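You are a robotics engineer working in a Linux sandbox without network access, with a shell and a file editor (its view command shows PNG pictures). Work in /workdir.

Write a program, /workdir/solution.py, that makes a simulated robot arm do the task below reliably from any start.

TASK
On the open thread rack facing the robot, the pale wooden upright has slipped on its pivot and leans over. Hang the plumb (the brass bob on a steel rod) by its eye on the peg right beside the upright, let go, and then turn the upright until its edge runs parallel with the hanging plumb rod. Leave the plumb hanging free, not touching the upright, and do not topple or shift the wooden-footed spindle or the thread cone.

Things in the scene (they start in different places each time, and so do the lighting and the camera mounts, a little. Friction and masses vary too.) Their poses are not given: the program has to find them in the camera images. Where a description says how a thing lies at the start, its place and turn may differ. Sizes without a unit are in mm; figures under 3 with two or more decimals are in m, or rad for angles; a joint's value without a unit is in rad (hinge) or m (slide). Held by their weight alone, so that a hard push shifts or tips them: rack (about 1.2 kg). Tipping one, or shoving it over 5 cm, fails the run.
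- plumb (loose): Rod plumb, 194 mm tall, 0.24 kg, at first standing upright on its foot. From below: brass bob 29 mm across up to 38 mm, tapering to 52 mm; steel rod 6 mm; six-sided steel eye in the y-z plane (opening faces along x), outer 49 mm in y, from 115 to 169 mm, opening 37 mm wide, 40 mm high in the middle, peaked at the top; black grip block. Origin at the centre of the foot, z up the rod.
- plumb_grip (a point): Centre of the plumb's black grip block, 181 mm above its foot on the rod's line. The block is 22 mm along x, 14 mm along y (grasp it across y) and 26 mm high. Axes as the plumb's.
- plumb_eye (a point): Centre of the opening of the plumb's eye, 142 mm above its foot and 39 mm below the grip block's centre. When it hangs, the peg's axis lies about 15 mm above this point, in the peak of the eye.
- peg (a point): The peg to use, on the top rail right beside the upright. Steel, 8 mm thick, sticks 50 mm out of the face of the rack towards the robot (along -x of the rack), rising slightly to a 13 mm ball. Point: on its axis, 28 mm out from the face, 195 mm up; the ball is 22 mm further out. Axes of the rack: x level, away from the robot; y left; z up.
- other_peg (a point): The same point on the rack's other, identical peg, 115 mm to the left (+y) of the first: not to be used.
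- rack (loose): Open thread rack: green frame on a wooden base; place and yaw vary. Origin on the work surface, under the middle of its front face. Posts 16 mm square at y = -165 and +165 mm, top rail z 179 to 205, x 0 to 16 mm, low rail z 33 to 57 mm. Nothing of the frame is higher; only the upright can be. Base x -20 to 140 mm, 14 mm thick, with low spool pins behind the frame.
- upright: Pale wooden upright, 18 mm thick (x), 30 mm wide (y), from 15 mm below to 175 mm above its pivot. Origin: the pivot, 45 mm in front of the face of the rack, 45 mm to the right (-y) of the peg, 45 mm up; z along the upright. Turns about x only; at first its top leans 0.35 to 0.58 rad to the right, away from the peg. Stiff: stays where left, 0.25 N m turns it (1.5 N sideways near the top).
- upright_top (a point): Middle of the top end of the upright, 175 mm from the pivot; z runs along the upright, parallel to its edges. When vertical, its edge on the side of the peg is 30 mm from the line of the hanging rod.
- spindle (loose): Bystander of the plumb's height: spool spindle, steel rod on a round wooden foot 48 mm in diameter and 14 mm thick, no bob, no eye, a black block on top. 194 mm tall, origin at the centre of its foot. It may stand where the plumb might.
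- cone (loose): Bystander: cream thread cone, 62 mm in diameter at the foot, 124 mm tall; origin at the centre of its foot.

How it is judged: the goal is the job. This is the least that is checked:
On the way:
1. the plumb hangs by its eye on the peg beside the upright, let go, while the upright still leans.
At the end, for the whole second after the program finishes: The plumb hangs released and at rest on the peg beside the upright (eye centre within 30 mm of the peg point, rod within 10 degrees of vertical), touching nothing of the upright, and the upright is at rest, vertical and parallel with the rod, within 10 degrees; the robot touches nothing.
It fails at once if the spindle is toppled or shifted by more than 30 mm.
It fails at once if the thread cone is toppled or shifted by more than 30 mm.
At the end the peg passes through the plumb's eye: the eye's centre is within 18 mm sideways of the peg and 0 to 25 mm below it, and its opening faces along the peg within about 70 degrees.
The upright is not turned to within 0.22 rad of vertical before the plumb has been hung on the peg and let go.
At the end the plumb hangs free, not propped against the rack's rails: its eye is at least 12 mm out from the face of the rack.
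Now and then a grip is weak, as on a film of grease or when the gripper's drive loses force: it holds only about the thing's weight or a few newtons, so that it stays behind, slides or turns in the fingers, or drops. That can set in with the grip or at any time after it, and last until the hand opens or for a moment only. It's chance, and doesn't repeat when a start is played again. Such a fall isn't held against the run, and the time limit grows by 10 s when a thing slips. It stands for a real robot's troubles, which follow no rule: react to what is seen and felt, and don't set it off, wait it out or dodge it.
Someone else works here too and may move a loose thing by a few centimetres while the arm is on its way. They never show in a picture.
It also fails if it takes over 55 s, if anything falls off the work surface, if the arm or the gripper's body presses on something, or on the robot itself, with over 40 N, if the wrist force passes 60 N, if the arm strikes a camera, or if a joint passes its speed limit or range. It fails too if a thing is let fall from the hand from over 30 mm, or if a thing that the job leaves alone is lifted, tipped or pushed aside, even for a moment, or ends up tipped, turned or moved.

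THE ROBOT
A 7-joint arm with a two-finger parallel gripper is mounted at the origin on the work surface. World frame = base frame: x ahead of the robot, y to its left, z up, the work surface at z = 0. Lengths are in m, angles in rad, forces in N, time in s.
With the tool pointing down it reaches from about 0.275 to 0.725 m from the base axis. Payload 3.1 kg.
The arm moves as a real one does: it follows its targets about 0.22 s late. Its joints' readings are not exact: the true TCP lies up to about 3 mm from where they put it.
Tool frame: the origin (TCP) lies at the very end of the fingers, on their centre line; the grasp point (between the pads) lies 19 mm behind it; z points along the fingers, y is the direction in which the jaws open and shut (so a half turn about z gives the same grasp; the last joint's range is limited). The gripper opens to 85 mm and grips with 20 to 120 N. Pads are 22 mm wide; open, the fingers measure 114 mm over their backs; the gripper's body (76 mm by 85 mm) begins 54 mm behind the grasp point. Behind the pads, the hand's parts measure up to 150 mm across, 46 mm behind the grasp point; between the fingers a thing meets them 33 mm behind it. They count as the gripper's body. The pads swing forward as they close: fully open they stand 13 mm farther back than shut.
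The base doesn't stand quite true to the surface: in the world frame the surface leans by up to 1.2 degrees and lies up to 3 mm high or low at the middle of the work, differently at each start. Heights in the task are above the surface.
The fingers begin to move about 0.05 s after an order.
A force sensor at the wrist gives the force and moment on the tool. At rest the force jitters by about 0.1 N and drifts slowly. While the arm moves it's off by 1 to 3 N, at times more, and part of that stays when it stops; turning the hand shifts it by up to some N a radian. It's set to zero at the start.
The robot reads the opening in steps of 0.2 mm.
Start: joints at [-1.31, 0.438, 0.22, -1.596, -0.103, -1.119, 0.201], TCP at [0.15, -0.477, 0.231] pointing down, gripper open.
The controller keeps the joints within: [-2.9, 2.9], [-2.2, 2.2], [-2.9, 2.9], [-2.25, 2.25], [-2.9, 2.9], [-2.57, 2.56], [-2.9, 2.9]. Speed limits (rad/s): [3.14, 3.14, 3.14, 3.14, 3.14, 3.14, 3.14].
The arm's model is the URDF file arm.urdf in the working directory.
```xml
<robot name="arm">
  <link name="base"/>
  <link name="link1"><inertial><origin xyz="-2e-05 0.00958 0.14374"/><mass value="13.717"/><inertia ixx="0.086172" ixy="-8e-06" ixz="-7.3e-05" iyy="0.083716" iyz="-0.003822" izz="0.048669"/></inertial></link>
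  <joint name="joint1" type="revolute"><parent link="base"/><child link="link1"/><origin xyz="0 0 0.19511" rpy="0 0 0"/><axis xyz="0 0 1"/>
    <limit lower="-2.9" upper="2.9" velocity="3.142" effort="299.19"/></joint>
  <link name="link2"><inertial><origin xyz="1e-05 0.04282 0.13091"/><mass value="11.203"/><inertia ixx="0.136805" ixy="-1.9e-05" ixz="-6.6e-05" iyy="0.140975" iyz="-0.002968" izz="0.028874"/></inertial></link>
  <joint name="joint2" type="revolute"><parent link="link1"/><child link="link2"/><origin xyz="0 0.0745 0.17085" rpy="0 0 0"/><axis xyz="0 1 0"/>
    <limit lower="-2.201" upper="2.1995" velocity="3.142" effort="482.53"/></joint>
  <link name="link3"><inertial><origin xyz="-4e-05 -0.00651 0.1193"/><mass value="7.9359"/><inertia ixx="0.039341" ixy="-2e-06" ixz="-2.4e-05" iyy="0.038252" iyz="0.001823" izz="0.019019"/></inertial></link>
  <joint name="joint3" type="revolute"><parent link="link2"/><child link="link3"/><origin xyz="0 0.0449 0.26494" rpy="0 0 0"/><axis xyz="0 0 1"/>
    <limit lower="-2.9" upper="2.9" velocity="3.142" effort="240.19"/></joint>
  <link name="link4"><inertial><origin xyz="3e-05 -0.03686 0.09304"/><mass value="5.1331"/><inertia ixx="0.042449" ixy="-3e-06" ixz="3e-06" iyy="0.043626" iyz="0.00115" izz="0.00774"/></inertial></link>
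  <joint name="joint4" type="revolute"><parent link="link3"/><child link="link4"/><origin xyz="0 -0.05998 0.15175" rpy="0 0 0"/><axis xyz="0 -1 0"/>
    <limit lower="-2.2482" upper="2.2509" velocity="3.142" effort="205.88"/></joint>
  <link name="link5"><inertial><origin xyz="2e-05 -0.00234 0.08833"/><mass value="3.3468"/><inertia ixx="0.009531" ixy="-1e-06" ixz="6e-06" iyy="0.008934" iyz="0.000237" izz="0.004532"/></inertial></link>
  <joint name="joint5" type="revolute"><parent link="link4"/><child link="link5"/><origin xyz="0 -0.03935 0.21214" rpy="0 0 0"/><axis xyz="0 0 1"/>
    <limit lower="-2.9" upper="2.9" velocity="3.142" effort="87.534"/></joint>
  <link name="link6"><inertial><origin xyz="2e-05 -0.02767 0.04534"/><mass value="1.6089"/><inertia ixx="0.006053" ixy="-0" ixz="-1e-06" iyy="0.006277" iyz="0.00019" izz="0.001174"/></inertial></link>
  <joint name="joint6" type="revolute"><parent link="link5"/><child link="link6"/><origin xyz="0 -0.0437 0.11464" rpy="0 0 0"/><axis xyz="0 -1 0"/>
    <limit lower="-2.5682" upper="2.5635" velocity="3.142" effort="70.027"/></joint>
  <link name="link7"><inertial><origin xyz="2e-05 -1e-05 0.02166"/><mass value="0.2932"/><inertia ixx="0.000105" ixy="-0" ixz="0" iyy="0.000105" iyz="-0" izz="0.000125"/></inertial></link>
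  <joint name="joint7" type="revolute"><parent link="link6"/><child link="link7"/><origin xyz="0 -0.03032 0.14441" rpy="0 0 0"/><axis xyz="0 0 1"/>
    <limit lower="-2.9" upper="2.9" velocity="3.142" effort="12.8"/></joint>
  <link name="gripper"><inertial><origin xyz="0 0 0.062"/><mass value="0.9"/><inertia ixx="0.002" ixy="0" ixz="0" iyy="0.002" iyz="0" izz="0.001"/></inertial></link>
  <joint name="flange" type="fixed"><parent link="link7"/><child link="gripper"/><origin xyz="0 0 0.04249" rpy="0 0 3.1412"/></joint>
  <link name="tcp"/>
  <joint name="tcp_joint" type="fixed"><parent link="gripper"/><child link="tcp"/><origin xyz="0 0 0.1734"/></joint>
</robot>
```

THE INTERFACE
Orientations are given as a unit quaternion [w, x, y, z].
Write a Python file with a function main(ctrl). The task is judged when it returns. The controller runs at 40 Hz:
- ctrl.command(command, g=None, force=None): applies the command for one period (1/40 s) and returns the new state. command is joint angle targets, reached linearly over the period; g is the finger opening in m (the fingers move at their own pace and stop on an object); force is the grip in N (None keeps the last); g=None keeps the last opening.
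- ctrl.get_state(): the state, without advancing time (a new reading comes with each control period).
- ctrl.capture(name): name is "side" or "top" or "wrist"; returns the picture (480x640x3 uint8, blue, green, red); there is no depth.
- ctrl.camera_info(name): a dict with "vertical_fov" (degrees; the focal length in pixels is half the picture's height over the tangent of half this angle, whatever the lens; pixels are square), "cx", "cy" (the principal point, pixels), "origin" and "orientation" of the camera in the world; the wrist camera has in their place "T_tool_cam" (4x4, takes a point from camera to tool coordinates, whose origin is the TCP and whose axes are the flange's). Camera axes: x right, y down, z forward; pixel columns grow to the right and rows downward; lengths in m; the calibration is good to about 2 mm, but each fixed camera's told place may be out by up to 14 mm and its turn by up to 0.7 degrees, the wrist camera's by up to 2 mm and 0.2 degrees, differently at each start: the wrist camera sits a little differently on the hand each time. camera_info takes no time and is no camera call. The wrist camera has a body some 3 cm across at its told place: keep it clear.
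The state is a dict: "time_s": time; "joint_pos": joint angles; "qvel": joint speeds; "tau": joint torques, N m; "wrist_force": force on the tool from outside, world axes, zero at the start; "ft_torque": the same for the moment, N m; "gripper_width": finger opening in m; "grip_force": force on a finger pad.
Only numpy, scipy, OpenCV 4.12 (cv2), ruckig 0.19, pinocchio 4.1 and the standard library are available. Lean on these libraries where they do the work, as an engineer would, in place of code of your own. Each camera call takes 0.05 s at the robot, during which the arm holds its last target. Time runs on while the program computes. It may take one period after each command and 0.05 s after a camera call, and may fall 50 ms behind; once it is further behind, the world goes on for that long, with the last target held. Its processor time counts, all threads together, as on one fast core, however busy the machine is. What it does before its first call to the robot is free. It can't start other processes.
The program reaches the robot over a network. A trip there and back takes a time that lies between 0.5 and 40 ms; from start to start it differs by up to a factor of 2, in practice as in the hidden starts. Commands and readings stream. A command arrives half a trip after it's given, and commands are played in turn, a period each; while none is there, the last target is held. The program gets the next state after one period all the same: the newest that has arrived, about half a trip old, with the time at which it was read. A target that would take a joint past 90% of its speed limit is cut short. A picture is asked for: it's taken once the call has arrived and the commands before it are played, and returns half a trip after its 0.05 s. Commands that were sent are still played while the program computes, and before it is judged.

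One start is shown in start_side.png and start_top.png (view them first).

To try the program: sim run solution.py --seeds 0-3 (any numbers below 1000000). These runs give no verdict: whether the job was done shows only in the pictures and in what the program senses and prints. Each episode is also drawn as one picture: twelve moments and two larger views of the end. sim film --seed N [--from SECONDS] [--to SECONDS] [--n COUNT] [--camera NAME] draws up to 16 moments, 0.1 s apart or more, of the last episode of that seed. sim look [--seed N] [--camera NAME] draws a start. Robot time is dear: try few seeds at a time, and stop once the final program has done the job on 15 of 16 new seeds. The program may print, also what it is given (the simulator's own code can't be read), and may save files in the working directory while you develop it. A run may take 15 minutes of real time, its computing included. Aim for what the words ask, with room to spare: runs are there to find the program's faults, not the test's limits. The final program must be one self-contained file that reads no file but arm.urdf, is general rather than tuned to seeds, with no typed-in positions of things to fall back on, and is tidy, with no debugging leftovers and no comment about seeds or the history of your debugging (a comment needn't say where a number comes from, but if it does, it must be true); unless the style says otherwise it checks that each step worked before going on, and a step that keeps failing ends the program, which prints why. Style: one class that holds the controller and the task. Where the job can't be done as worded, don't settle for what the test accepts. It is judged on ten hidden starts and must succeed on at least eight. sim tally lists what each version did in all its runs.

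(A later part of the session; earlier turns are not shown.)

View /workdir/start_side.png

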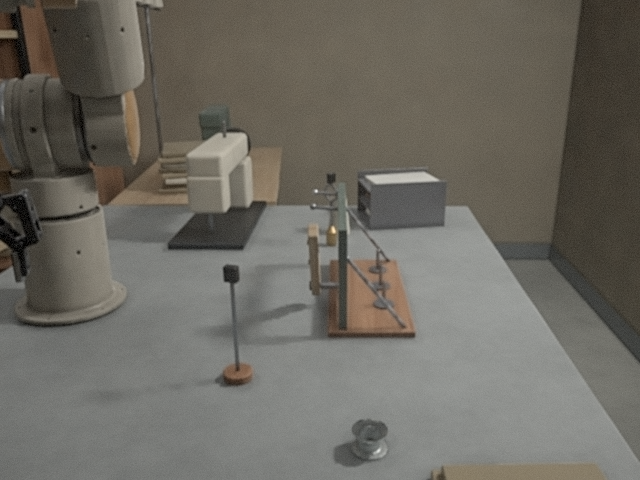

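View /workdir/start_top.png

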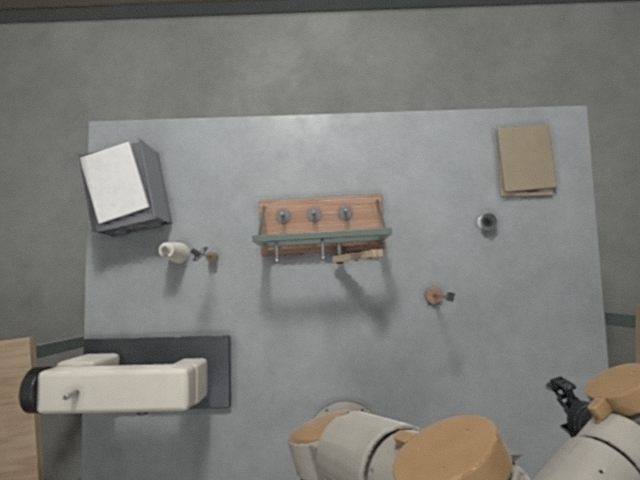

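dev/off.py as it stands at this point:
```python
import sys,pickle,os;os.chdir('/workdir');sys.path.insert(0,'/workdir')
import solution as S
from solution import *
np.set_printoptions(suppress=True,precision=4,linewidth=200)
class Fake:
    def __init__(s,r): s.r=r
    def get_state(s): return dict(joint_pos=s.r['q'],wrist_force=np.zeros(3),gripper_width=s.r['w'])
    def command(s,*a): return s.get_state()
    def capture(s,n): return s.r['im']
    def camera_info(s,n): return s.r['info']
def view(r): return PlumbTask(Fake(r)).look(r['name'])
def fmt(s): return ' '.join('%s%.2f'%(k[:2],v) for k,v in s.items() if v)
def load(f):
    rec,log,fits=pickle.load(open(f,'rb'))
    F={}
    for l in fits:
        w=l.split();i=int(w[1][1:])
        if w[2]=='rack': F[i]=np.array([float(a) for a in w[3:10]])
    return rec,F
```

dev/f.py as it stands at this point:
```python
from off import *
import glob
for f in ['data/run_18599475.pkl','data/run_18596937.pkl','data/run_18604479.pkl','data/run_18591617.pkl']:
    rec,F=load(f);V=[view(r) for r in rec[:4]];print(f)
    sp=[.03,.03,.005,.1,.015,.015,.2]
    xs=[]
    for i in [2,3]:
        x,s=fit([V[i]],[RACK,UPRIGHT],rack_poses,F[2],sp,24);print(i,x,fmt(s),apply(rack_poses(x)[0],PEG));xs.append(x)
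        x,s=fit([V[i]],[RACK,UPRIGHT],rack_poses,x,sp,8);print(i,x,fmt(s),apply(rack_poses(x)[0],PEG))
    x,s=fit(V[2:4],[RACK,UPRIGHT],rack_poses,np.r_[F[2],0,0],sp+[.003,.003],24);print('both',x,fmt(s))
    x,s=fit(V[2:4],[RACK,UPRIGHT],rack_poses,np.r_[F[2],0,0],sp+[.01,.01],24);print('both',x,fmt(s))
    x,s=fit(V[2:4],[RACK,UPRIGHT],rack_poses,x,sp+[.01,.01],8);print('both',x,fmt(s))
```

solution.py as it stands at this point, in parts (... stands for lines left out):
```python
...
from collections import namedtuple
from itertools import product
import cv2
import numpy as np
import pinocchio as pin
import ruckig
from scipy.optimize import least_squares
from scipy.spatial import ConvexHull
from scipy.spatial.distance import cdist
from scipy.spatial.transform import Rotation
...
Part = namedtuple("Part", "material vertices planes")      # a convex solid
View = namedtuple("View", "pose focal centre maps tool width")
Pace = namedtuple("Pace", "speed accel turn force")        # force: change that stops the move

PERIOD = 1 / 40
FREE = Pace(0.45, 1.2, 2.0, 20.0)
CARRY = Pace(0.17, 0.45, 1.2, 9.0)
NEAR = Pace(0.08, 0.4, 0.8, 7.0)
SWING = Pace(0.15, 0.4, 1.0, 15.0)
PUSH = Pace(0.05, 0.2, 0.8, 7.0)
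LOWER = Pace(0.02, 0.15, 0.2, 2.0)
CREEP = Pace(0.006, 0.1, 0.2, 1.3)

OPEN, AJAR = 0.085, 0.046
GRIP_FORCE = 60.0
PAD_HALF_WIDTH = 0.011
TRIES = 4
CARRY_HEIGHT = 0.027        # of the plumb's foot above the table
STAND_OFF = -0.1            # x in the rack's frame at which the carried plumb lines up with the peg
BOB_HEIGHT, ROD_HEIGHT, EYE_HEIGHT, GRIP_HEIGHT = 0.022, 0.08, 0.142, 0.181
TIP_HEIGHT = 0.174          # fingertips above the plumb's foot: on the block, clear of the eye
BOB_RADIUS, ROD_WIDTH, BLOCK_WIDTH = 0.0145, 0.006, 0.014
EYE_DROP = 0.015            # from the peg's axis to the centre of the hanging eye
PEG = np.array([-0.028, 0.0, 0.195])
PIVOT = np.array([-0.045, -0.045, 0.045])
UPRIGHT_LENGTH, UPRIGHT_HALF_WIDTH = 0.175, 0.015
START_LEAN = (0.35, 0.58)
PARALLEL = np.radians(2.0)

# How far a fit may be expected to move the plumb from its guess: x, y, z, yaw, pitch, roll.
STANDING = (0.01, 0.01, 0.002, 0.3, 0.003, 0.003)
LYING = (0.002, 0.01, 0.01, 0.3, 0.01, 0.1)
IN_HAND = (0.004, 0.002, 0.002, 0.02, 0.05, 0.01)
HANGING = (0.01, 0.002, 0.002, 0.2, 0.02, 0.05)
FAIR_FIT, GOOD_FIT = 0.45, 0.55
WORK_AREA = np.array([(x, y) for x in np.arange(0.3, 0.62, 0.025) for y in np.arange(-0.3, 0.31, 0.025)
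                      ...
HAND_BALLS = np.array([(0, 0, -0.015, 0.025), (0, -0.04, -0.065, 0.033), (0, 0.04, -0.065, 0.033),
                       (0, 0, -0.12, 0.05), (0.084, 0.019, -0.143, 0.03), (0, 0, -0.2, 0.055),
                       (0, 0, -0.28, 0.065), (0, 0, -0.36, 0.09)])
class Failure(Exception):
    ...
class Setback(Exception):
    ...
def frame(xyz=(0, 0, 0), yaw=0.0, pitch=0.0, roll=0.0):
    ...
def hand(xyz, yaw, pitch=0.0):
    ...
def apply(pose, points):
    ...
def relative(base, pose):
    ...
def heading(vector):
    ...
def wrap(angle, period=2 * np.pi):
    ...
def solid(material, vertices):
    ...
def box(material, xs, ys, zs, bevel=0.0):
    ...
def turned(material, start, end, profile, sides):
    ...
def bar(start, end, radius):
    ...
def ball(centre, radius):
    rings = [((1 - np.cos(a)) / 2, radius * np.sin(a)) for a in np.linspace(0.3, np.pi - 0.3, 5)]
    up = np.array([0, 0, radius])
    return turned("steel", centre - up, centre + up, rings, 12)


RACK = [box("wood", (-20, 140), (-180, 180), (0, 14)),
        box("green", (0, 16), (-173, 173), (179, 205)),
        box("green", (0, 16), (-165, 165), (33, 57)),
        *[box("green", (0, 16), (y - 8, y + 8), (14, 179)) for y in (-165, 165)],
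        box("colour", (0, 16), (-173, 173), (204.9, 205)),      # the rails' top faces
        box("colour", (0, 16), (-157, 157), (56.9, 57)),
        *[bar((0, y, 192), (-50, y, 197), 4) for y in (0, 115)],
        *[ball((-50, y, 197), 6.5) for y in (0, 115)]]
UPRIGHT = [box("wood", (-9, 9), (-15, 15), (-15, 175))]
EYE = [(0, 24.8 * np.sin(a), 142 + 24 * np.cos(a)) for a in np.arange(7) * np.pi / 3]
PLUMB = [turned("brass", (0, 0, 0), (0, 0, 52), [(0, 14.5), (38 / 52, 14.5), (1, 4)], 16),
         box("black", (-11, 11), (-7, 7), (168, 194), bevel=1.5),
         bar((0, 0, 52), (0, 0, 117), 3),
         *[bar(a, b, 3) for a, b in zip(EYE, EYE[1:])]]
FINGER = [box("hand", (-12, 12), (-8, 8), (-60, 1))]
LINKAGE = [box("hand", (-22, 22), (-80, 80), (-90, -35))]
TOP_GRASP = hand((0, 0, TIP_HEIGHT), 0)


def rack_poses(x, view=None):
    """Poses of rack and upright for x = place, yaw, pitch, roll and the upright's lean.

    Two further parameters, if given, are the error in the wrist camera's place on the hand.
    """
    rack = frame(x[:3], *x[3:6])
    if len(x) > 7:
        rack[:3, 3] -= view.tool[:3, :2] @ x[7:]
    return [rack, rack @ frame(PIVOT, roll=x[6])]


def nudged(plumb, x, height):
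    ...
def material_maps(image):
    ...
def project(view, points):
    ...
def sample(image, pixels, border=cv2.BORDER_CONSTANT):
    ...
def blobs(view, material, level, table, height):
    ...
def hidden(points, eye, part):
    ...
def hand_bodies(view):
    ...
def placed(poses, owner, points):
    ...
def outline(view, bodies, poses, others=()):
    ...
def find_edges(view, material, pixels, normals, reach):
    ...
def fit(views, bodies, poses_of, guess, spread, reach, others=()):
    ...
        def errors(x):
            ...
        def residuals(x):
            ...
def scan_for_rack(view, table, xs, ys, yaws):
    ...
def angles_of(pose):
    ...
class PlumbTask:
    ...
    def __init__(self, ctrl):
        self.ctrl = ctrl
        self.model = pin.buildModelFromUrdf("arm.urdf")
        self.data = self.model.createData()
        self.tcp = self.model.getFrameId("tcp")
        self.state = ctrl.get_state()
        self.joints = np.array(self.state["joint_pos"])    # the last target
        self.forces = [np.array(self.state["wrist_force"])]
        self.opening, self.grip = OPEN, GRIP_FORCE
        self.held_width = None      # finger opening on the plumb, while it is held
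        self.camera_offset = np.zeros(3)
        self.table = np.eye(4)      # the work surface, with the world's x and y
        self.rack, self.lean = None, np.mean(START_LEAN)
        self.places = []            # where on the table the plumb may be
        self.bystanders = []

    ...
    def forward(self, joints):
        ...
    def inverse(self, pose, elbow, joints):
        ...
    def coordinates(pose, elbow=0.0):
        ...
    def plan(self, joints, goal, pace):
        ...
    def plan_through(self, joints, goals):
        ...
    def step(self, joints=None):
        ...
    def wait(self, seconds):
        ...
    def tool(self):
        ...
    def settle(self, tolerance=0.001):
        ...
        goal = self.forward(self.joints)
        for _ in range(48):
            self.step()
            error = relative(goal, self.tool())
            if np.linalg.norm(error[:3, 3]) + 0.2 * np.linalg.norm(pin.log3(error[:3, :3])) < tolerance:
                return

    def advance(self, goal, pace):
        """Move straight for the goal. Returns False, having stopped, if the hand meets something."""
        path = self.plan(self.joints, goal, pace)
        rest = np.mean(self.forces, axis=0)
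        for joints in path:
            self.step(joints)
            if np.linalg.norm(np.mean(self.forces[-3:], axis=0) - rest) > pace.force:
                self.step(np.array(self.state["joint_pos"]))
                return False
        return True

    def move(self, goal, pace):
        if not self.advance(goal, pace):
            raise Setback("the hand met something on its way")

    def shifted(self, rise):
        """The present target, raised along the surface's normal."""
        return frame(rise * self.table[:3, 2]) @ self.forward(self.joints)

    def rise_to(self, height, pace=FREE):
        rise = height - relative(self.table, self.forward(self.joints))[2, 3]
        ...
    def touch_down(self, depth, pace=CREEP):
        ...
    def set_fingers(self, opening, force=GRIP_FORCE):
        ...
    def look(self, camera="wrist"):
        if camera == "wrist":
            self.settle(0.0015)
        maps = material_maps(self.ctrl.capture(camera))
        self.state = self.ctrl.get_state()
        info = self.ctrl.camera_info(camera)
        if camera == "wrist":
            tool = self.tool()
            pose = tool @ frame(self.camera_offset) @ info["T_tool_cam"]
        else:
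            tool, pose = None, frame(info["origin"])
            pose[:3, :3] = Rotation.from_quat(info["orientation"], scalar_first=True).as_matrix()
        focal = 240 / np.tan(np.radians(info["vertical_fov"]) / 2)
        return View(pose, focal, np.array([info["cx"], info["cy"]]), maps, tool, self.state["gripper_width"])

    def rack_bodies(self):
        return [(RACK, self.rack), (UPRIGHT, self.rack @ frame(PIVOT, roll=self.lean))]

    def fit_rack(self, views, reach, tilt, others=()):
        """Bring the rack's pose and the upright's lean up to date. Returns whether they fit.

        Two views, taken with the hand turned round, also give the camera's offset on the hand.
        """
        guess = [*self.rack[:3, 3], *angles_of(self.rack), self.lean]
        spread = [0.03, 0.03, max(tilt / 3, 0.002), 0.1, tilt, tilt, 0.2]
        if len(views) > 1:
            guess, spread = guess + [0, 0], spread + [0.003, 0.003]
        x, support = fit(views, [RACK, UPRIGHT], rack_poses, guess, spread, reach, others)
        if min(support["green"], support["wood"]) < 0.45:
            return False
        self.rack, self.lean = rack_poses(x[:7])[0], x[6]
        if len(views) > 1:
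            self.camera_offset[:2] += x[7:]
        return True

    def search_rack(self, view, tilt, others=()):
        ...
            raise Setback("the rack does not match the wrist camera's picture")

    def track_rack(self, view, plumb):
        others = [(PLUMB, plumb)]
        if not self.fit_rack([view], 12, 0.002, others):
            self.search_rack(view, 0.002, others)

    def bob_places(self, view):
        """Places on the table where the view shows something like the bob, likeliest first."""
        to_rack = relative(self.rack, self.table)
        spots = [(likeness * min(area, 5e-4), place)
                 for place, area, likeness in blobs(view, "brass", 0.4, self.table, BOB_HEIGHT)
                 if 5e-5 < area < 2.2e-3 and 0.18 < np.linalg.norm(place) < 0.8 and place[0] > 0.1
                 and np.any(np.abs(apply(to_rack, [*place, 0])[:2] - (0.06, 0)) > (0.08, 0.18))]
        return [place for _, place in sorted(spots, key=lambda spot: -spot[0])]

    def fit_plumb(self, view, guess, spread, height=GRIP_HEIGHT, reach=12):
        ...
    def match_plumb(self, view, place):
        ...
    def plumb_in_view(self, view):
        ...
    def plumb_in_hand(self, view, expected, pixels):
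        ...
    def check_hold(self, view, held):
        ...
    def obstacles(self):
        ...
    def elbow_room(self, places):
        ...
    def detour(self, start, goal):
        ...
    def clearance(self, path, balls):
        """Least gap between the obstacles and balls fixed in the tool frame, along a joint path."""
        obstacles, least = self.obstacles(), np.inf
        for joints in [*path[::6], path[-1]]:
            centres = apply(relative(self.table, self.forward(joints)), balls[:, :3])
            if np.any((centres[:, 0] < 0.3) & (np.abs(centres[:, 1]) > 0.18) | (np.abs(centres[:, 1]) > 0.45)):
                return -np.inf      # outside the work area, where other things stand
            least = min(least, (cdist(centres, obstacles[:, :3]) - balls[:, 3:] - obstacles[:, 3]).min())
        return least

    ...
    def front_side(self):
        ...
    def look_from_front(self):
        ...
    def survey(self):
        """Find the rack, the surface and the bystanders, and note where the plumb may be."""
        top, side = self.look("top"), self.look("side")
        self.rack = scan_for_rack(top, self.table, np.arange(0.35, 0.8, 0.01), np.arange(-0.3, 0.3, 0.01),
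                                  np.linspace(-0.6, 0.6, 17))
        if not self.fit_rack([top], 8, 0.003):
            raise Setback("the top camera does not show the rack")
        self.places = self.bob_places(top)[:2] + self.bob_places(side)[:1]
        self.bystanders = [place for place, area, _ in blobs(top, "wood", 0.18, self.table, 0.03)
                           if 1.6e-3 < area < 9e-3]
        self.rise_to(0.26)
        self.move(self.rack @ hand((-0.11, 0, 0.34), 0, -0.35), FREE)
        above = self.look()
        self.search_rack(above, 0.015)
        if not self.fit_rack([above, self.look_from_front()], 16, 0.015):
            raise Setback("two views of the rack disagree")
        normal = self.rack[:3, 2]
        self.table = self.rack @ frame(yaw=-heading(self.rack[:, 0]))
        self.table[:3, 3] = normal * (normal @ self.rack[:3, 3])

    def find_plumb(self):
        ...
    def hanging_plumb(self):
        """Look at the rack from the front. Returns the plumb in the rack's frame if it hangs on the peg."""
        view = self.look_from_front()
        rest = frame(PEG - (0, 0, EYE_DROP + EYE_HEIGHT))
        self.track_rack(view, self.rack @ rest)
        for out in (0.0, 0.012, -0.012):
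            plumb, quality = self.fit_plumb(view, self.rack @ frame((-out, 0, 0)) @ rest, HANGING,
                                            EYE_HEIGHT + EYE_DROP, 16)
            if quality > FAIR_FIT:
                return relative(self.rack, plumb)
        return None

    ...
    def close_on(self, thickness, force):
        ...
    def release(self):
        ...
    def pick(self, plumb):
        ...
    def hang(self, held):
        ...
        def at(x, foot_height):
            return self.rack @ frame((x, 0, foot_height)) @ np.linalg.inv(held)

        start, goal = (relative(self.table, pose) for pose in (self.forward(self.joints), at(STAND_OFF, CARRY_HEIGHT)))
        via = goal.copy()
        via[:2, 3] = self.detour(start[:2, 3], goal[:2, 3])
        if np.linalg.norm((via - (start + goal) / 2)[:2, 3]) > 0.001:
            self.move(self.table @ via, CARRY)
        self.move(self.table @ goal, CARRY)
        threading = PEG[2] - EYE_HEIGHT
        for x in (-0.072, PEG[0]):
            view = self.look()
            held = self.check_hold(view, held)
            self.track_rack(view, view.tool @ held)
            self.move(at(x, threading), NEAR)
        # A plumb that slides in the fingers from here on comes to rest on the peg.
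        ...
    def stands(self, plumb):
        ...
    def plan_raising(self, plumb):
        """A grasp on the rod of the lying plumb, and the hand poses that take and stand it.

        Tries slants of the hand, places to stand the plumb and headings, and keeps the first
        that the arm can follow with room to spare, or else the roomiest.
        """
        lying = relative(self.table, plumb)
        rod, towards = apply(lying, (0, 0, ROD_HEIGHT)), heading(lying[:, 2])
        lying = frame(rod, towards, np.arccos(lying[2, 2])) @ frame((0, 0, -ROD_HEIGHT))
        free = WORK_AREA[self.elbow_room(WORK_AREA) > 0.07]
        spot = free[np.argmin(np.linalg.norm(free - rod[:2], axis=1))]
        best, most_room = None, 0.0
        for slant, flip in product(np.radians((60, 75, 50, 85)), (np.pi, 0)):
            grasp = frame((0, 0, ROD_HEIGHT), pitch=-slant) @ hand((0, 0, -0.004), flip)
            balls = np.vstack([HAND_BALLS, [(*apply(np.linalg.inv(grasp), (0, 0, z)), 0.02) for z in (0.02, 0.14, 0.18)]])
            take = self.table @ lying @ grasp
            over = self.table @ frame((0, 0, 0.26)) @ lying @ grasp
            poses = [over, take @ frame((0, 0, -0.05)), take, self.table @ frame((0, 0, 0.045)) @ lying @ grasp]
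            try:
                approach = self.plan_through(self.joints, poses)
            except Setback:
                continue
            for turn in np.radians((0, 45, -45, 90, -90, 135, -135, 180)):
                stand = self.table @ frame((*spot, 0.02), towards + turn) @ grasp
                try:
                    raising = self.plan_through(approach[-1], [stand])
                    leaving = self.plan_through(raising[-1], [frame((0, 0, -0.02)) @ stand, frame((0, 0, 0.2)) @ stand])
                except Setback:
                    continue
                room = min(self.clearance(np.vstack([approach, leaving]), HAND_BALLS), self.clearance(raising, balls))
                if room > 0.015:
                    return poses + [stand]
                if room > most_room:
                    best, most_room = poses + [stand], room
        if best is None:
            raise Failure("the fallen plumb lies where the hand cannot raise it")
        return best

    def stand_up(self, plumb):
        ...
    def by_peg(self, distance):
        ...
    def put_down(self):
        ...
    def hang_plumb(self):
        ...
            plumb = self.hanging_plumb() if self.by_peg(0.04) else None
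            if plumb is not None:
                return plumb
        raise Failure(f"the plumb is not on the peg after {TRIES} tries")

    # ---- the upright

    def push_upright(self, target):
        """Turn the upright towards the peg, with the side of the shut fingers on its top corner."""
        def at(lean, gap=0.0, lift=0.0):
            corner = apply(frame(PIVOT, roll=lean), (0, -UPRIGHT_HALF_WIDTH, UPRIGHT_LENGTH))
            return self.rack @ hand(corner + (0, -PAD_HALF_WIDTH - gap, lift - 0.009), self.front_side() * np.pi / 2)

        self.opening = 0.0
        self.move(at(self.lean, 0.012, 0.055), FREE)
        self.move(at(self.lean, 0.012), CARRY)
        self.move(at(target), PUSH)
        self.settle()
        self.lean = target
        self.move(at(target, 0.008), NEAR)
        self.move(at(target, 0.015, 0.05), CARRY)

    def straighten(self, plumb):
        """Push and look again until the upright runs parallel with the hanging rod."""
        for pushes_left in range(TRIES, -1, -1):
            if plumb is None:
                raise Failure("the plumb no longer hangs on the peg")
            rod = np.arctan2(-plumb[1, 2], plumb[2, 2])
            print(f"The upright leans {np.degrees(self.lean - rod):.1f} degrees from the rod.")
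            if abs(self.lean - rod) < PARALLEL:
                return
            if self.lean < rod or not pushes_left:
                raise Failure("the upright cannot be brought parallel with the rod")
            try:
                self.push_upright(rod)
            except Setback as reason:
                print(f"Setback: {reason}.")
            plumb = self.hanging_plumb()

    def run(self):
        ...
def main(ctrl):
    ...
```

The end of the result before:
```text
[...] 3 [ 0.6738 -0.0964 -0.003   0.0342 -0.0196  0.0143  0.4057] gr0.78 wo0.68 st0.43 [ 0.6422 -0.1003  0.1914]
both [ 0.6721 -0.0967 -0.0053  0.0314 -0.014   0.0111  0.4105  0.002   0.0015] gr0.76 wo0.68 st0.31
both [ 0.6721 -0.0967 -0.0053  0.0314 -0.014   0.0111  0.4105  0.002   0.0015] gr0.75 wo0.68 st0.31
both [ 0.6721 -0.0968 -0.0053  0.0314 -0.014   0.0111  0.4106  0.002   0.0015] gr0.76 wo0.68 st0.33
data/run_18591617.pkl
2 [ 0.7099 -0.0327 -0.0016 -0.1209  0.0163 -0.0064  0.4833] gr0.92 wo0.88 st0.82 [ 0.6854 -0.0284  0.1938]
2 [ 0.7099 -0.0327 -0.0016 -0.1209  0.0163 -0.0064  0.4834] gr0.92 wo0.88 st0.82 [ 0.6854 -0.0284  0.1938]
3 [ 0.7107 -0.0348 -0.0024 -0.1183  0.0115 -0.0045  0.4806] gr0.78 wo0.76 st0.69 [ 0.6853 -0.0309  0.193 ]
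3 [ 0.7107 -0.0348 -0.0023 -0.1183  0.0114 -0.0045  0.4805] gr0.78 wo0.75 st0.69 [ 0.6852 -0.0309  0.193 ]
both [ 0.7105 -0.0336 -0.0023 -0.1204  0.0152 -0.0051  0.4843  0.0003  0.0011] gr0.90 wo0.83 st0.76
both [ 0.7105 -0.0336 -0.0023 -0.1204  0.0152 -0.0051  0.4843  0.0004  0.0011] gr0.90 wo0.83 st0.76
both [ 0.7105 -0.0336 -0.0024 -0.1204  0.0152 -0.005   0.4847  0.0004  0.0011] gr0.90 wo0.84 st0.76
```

```bash
cd /workdir; python3 - <<'E'
s=open('solution.py').read()
def rep(a,b,n=1):
    global s
    assert s.count(a)>=1,a
    s=s.replace(a,b)
rep('''    Two further parameters, if given, are the error in the wrist camera's place on the hand.
''','''    Four further parameters, if given, are the error of the wrist camera's mount.
''')
rep('''        rack[:3, 3] -= view.tool[:3, :2] @ x[7:]
''','''        rack = view.pose @ relative(view.pose @ mount_error(x[7:]), rack)
''')
rep('''def rack_poses(x''','''def mount_error(x):
    return frame((x[0], x[1], 0), 0, x[2], x[3])


def rack_poses(x''')
rep('''tool @ frame(self.camera_offset) @ info["T_tool_cam"]''','''tool @ info["T_tool_cam"] @ self.mount''')
rep('''        self.camera_offset = np.zeros(3)
''','''        self.mount = np.eye(4)      # correction to the wrist camera's told pose
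''')
a=s.index("    def fit_rack(");b=s.index("    def bob_places(")
s=s[:a]+'''    def fit_rack(self, views, reach, tilt, lean, others=()):
        """Bring the rack's pose and the upright's lean up to date. Returns whether they fit.

        tilt and lean say how uncertain those angles are. Two views, taken with the hand
        turned round, also correct the camera's mount.
        """
        guess = [*self.rack[:3, 3], *angles_of(self.rack), self.lean]
        spread = [0.03, 0.03, max(tilt / 3, 0.002), 0.1, tilt, tilt, lean]
        if len(views) > 1:
            guess, spread = guess + [0] * 4, spread + [0.004, 0.004, 0.002, 0.002]
        x, support = fit(views, [RACK, UPRIGHT], rack_poses, guess, spread, reach, others)
        if support["green"] + support["wood"] + 0.5 * support["steel"] < 1.1:
            return False
        self.rack, self.lean = rack_poses(x[:7])[0], x[6]
        if len(views) > 1:
            self.mount = self.mount @ mount_error(x[7:])
        return True

    def search_rack(self, view, tilt, lean, others=()):
        """Find the rack anew within some centimetres of where it was last seen."""
        last, offsets = relative(self.table, self.rack), np.arange(-0.07, 0.071, 0.005)
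        self.rack = scan_for_rack(view, self.table, last[0, 3] + offsets, last[1, 3] + offsets,
                                  heading(last[:, 0]) + np.linspace(-0.24, 0.24, 17))
        if self.fit_rack([view], 36, tilt, lean, others):
            return True
        self.rack = self.table @ last
        return False

    def track_rack(self, view, plumb, lean=0.002):
        """Follow the rack, should it have shifted. Returns whether it was made out."""
        others = [(PLUMB, plumb)]
        return self.fit_rack([view], 16, 0.002, lean, others) or self.search_rack(view, 0.002, lean, others)

'''+s[b:]
rep("self.fit_rack([top], 8, 0.003)","self.fit_rack([top], 8, 0.003, 0.2)")
rep('''        self.search_rack(above, 0.015)
        if not self.fit_rack([above, self.look_from_front()], 16, 0.015):
            raise Setback("two views of the rack disagree")''','''        if not (self.search_rack(above, 0.015, 0.2) and self.fit_rack([above, self.look_from_front()], 24, 0.015, 0.2)):
            raise Setback("the rack does not match the wrist camera's pictures")''')
rep('''        self.track_rack(view, self.rack @ rest)
''','''        if not self.track_rack(view, self.rack @ rest, lean=0.2):
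            raise Failure("the rack cannot be made out from the front")
''')
rep('''            held = self.check_hold(view, held)
            self.track_rack(view, view.tool @ held)
''','''            held = self.check_hold(view, held)
            if not self.track_rack(view, view.tool @ held) and x == PEG[0]:
                raise Setback("the peg cannot be made out in front of the eye")
''')
rep('''UPRIGHT = [box("wood", (-9, 9), (-15, 15), (-15, 175))]''','''UPRIGHT = [box("wood", (-9, 9), (-15, 15), (-15, 175), bevel=1.0)]''')
# motion: follow / advance
a=s.index("    def advance(");b=s.index("    def shifted(")
s=s[:a]+'''    def follow(self, path, force):
        """Play joint targets. Returns False, having stopped, if the wrist force changes by that much."""
        rest = np.mean(self.forces, axis=0)
        for joints in path:
            self.step(joints)
            if np.linalg.norm(np.mean(self.forces[-3:], axis=0) - rest) > force:
                self.step(np.array(self.state["joint_pos"]))
                return False
        return True

    def advance(self, goal, pace):
        return self.follow(self.plan(self.joints, goal, pace), pace.force)

    def move(self, goal, pace):
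        if not self.advance(goal, pace):
            raise Setback("the hand met something on its way")

'''+s[b:]
a=s.index("    def push_upright(");b=s.index("    def straighten(")
s=s[:a]+'''    def push_upright(self, target):
        """Turn the upright towards the peg, with the side of the shut fingers on its top corner.

        The fingers creep upward as they push, so that their friction helps to turn it, and
        they point a little away from the robot, which keeps the arm within its reach.
        """
        def at(lean, depth):
            corner = apply(frame(PIVOT, roll=lean), (0, -UPRIGHT_HALF_WIDTH, UPRIGHT_LENGTH))
            tips = hand((0, -PAD_HALF_WIDTH, -depth), self.front_side() * np.pi / 2)
            return self.rack @ frame(corner, pitch=-0.25) @ tips

        start = self.lean + 0.06
        self.opening = 0.0
        self.move(at(start, -0.05), FREE)
        self.move(at(start, 0.016), CARRY)
        path = [self.joints]
        periods = int(max(1.0, (start - target) / PUSH_RATE) / PERIOD)
        for share in (1 - np.cos(np.linspace(0, np.pi, periods))) / 2:
            path.append(self.inverse(at(start + share * (target - start), 0.016 - 0.008 * share), 0.0, path[-1]))
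        if self.follow(path, NEAR.force):
            self.settle()
        corner = relative(self.rack, self.tool())[1, 3] + PAD_HALF_WIDTH
        self.lean = min(self.lean, np.arcsin((PIVOT[1] - UPRIGHT_HALF_WIDTH - corner) / UPRIGHT_LENGTH))
        self.move(at(self.lean + 0.05, 0.005), NEAR)
        self.move(at(self.lean + 0.08, -0.04), CARRY)

'''+s[b:]
rep("PUSH = Pace(0.05, 0.2, 0.8, 7.0)\n","")
rep("PARALLEL = np","PUSH_RATE = 0.18\nPARALLEL = np")
rep('''            grasp = frame((0, 0, ROD_HEIGHT), pitch=-slant) @ hand((0, 0, -0.004), flip)
''','''            depth = (rod[2] - 0.004 - PAD_HALF_WIDTH * np.cos(slant)) / np.sin(slant)
            grasp = frame((0, 0, ROD_HEIGHT), pitch=-slant) @ hand((0, 0, -depth), flip)
''')
rep('''            least = min(least, (cdist(centres, obstacles[:, :3]) - balls[:, 3:] - obstacles[:, 3]).min())
''','''            least = min(least, (cdist(centres, obstacles[:, :3]) - balls[:, 3:] - obstacles[:, 3]).min(),
                        (centres[1:, 2] - balls[1:, 3]).min())
''')
rep('''        """Least gap between the obstacles and balls fixed in the tool frame, along a joint path."""''','''        """Least gap along a joint path from balls fixed in the tool frame to the obstacles and the table.

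        The first ball, at the fingertips, may touch the table.
        """''')
open('solution.py','w').write(s)
E
cat > dev/f.py <<'E'
from off import *
import glob
for f in ['data/run_18599475.pkl','data/run_18596937.pkl','data/run_18604479.pkl','data/run_18591617.pkl']:
    rec,F=load(f);V=[view(r) for r in rec[:4]];print(f)
    sp=[.03,.03,.005,.1,.015,.015,.2]
    x,s=fit(V[2:4],[RACK,UPRIGHT],rack_poses,np.r_[F[2],0,0,0,0],sp+[.004,.004,.002,.002],24);print('both',x,fmt(s))
E
cat > dev/reach.py <<'E'
from off import *
import time
Q0=np.array([-1.31, 0.438, 0.22, -1.596, -0.103, -1.119, 0.201])
class Ideal:
    def __init__(s): s.q=Q0;s.t=0;s.w=.085;s.qs=[]
    def get_state(s): return dict(joint_pos=s.q,wrist_force=np.zeros(3),gripper_width=s.w)
    def command(s,q,g,f): s.q=q;s.t+=.025;s.w=g;s.qs.append(q);return s.get_state()
if __name__=='__main__':
  for x in (.46,.49,.6,.70,.72,.74):
    for y,yaw in product((-.13,0,.13),(-.22,.22)):
        c=Ideal();t=PlumbTask(c);t.rack=frame((x,y,0),yaw);t.look=lambda *a:None;t.lean=.58;st='a'
        try:
            t.rise_to(.26);t.move(t.rack @ hand((-0.11, 0, 0.34), 0, -0.35), FREE);st='front';t.look_from_front()
            st='hang';t.move(t.rack@hand((-.1,0,.2),0),FREE);t.move(t.rack@hand((-.028,0,.227),0),NEAR);st='rel';t.move(t.rack@hand((-.028,0,.21),0),NEAR);t.release();st='front2';t.look_from_front();st='push';t.push_upright(0);st='front3';t.look_from_front();st='ok'
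        except Setback as e: st+=' '+str(e)
        q=np.array(c.qs);print(x,y,yaw,st,round(c.t,1),q[:,3].min().round(2),q[:,3].max().round(2),abs(q[:,6]).max().round(2),abs(q[:,5]).min().round(2))
E
cd dev; python3 f.py; python3 reach.py
```

```text
data/run_18599475.pkl
both [ 0.6495  0.073  -0.0039  0.1418  0.0193 -0.0001  0.4237  0.0021 -0.001   0.0008  0.0022] gr0.87 wo0.78 st0.75
data/run_18596937.pkl
both [ 0.5009  0.0717 -0.0027 -0.1201  0.0035  0.0118  0.3909  0.0002 -0.0011 -0.0015  0.0018] gr0.85 wo0.78 st0.62
data/run_18604479.pkl
both [ 0.6719 -0.0963 -0.005   0.0323 -0.0147  0.012   0.4155  0.001  -0.0014  0.0011  0.0015] gr0.78 wo0.72 st0.34
data/run_18591617.pkl
both [ 0.7105 -0.0338 -0.0019 -0.1204  0.0142 -0.0053  0.4874  0.0013  0.0003 -0.0003  0.0015] gr0.89 wo0.84 st0.76
0.46 -0.13 -0.22 ok 18.9 -2.06 -1.46 2.5 0.58
0.46 -0.13 0.22 ok 19.3 -1.91 -1.46 1.88 0.8
0.46 0 -0.22 ok 19.8 -2.17 -1.46 2.03 0.43
0.46 0 0.22 ok 19.2 -2.07 -1.46 2.23 0.65
0.46 0.13 -0.22 push [ 0.367 -0.02   0.228] is out of the arm's reach 12.1 -2.19 -1.46 1.67 0.91
0.46 0.13 0.22 ok 19.7 -2.16 -1.46 2.31 0.52
0.49 -0.13 -0.22 ok 18.9 -2.01 -1.46 2.53 0.6
0.49 -0.13 0.22 ok 19.2 -1.88 -1.38 1.92 0.82
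0.49 0 -0.22 ok 19.7 -2.1 -1.46 2.06 0.46
0.49 0 0.22 ok 19.2 -2.03 -1.46 2.25 0.68
0.49 0.13 -0.22 push [ 0.41  -0.029  0.171] is out of the arm's reach 13.2 -2.16 -1.46 1.72 0.63
0.49 0.13 0.22 ok 19.5 -2.12 -1.46 2.36 0.56
0.6 -0.13 -0.22 ok 18.9 -1.82 -1.04 2.48 0.72
0.6 -0.13 0.22 ok 19.1 -1.74 -0.92 2.05 0.94
0.6 0 -0.22 ok 19.5 -1.94 -1.1 2.15 0.59
0.6 0 0.22 ok 19.1 -1.88 -1.05 2.3 0.83
0.6 0.13 -0.22 ok 19.9 -2.01 -1.01 1.88 0.55
0.6 0.13 0.22 ok 19.4 -1.98 -1.02 2.61 0.73
0.7 -0.13 -0.22 ok 19.1 -1.7 -0.22 2.49 0.89
0.7 -0.13 0.22 front2 [ 0.666 -0.141  0.266] is out of the arm's reach 9.1 -1.64 -0.39 2.15 1.04
0.7 0 -0.22 ok 19.3 -1.81 -0.39 2.23 0.76
0.7 0 0.22 ok 19.1 -1.77 -0.3 2.35 0.99
0.7 0.13 -0.22 front2 [0.658 0.128 0.27 ] is out of the arm's reach 9.7 -1.9 -0.39 2.01 1.0
0.7 0.13 0.22 ok 19.4 -1.87 -0.17 2.59 0.93
0.72 -0.13 -0.22 rel [ 0.693 -0.124  0.252] is out of the arm's reach 8.3 -1.68 -0.29 2.49 1.0
0.72 -0.13 0.22 rel [ 0.693 -0.136  0.245] is out of the arm's reach 8.3 -1.63 -0.25 2.17 1.05
0.72 0 -0.22 front2 [0.686 0.002 0.265] is out of the arm's reach 9.3 -1.79 -0.29 2.25 0.99
0.72 0 0.22 front2 [ 0.689 -0.009  0.264] is out of the arm's reach 9.1 -1.74 -0.29 2.36 1.0
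0.72 0.13 -0.22 rel [0.693 0.136 0.245] is out of the arm's reach 8.8 -1.88 -0.25 2.03 1.0
0.72 0.13 0.22 rel [0.693 0.124 0.252] is out of the arm's reach 8.5 -1.84 -0.29 2.59 0.97
0.74 -0.13 -0.22 hang [ 0.704 -0.122  0.224] is out of the arm's reach 5.9 -1.66 -0.39 2.5 1.02
0.74 -0.13 0.22 front [ 0.658 -0.16   0.314] is out of the arm's reach 2.1 -1.61 -1.12 0.5 1.06
0.74 0 -0.22 hang [0.712 0.006 0.227] is out of the arm's reach 6.0 -1.77 -0.52 2.26 1.0
0.74 0 0.22 hang [ 0.712 -0.006  0.227] is out of the arm's reach 5.9 -1.73 -0.4 2.38 1.01
0.74 0.13 -0.22 hang [0.7   0.139 0.222] is out of the arm's reach 6.4 -1.86 -0.34 2.06 1.01
0.74 0.13 0.22 hang [0.704 0.122 0.224] is out of the arm's reach 6.2 -1.82 -0.35 2.6 0.99
```

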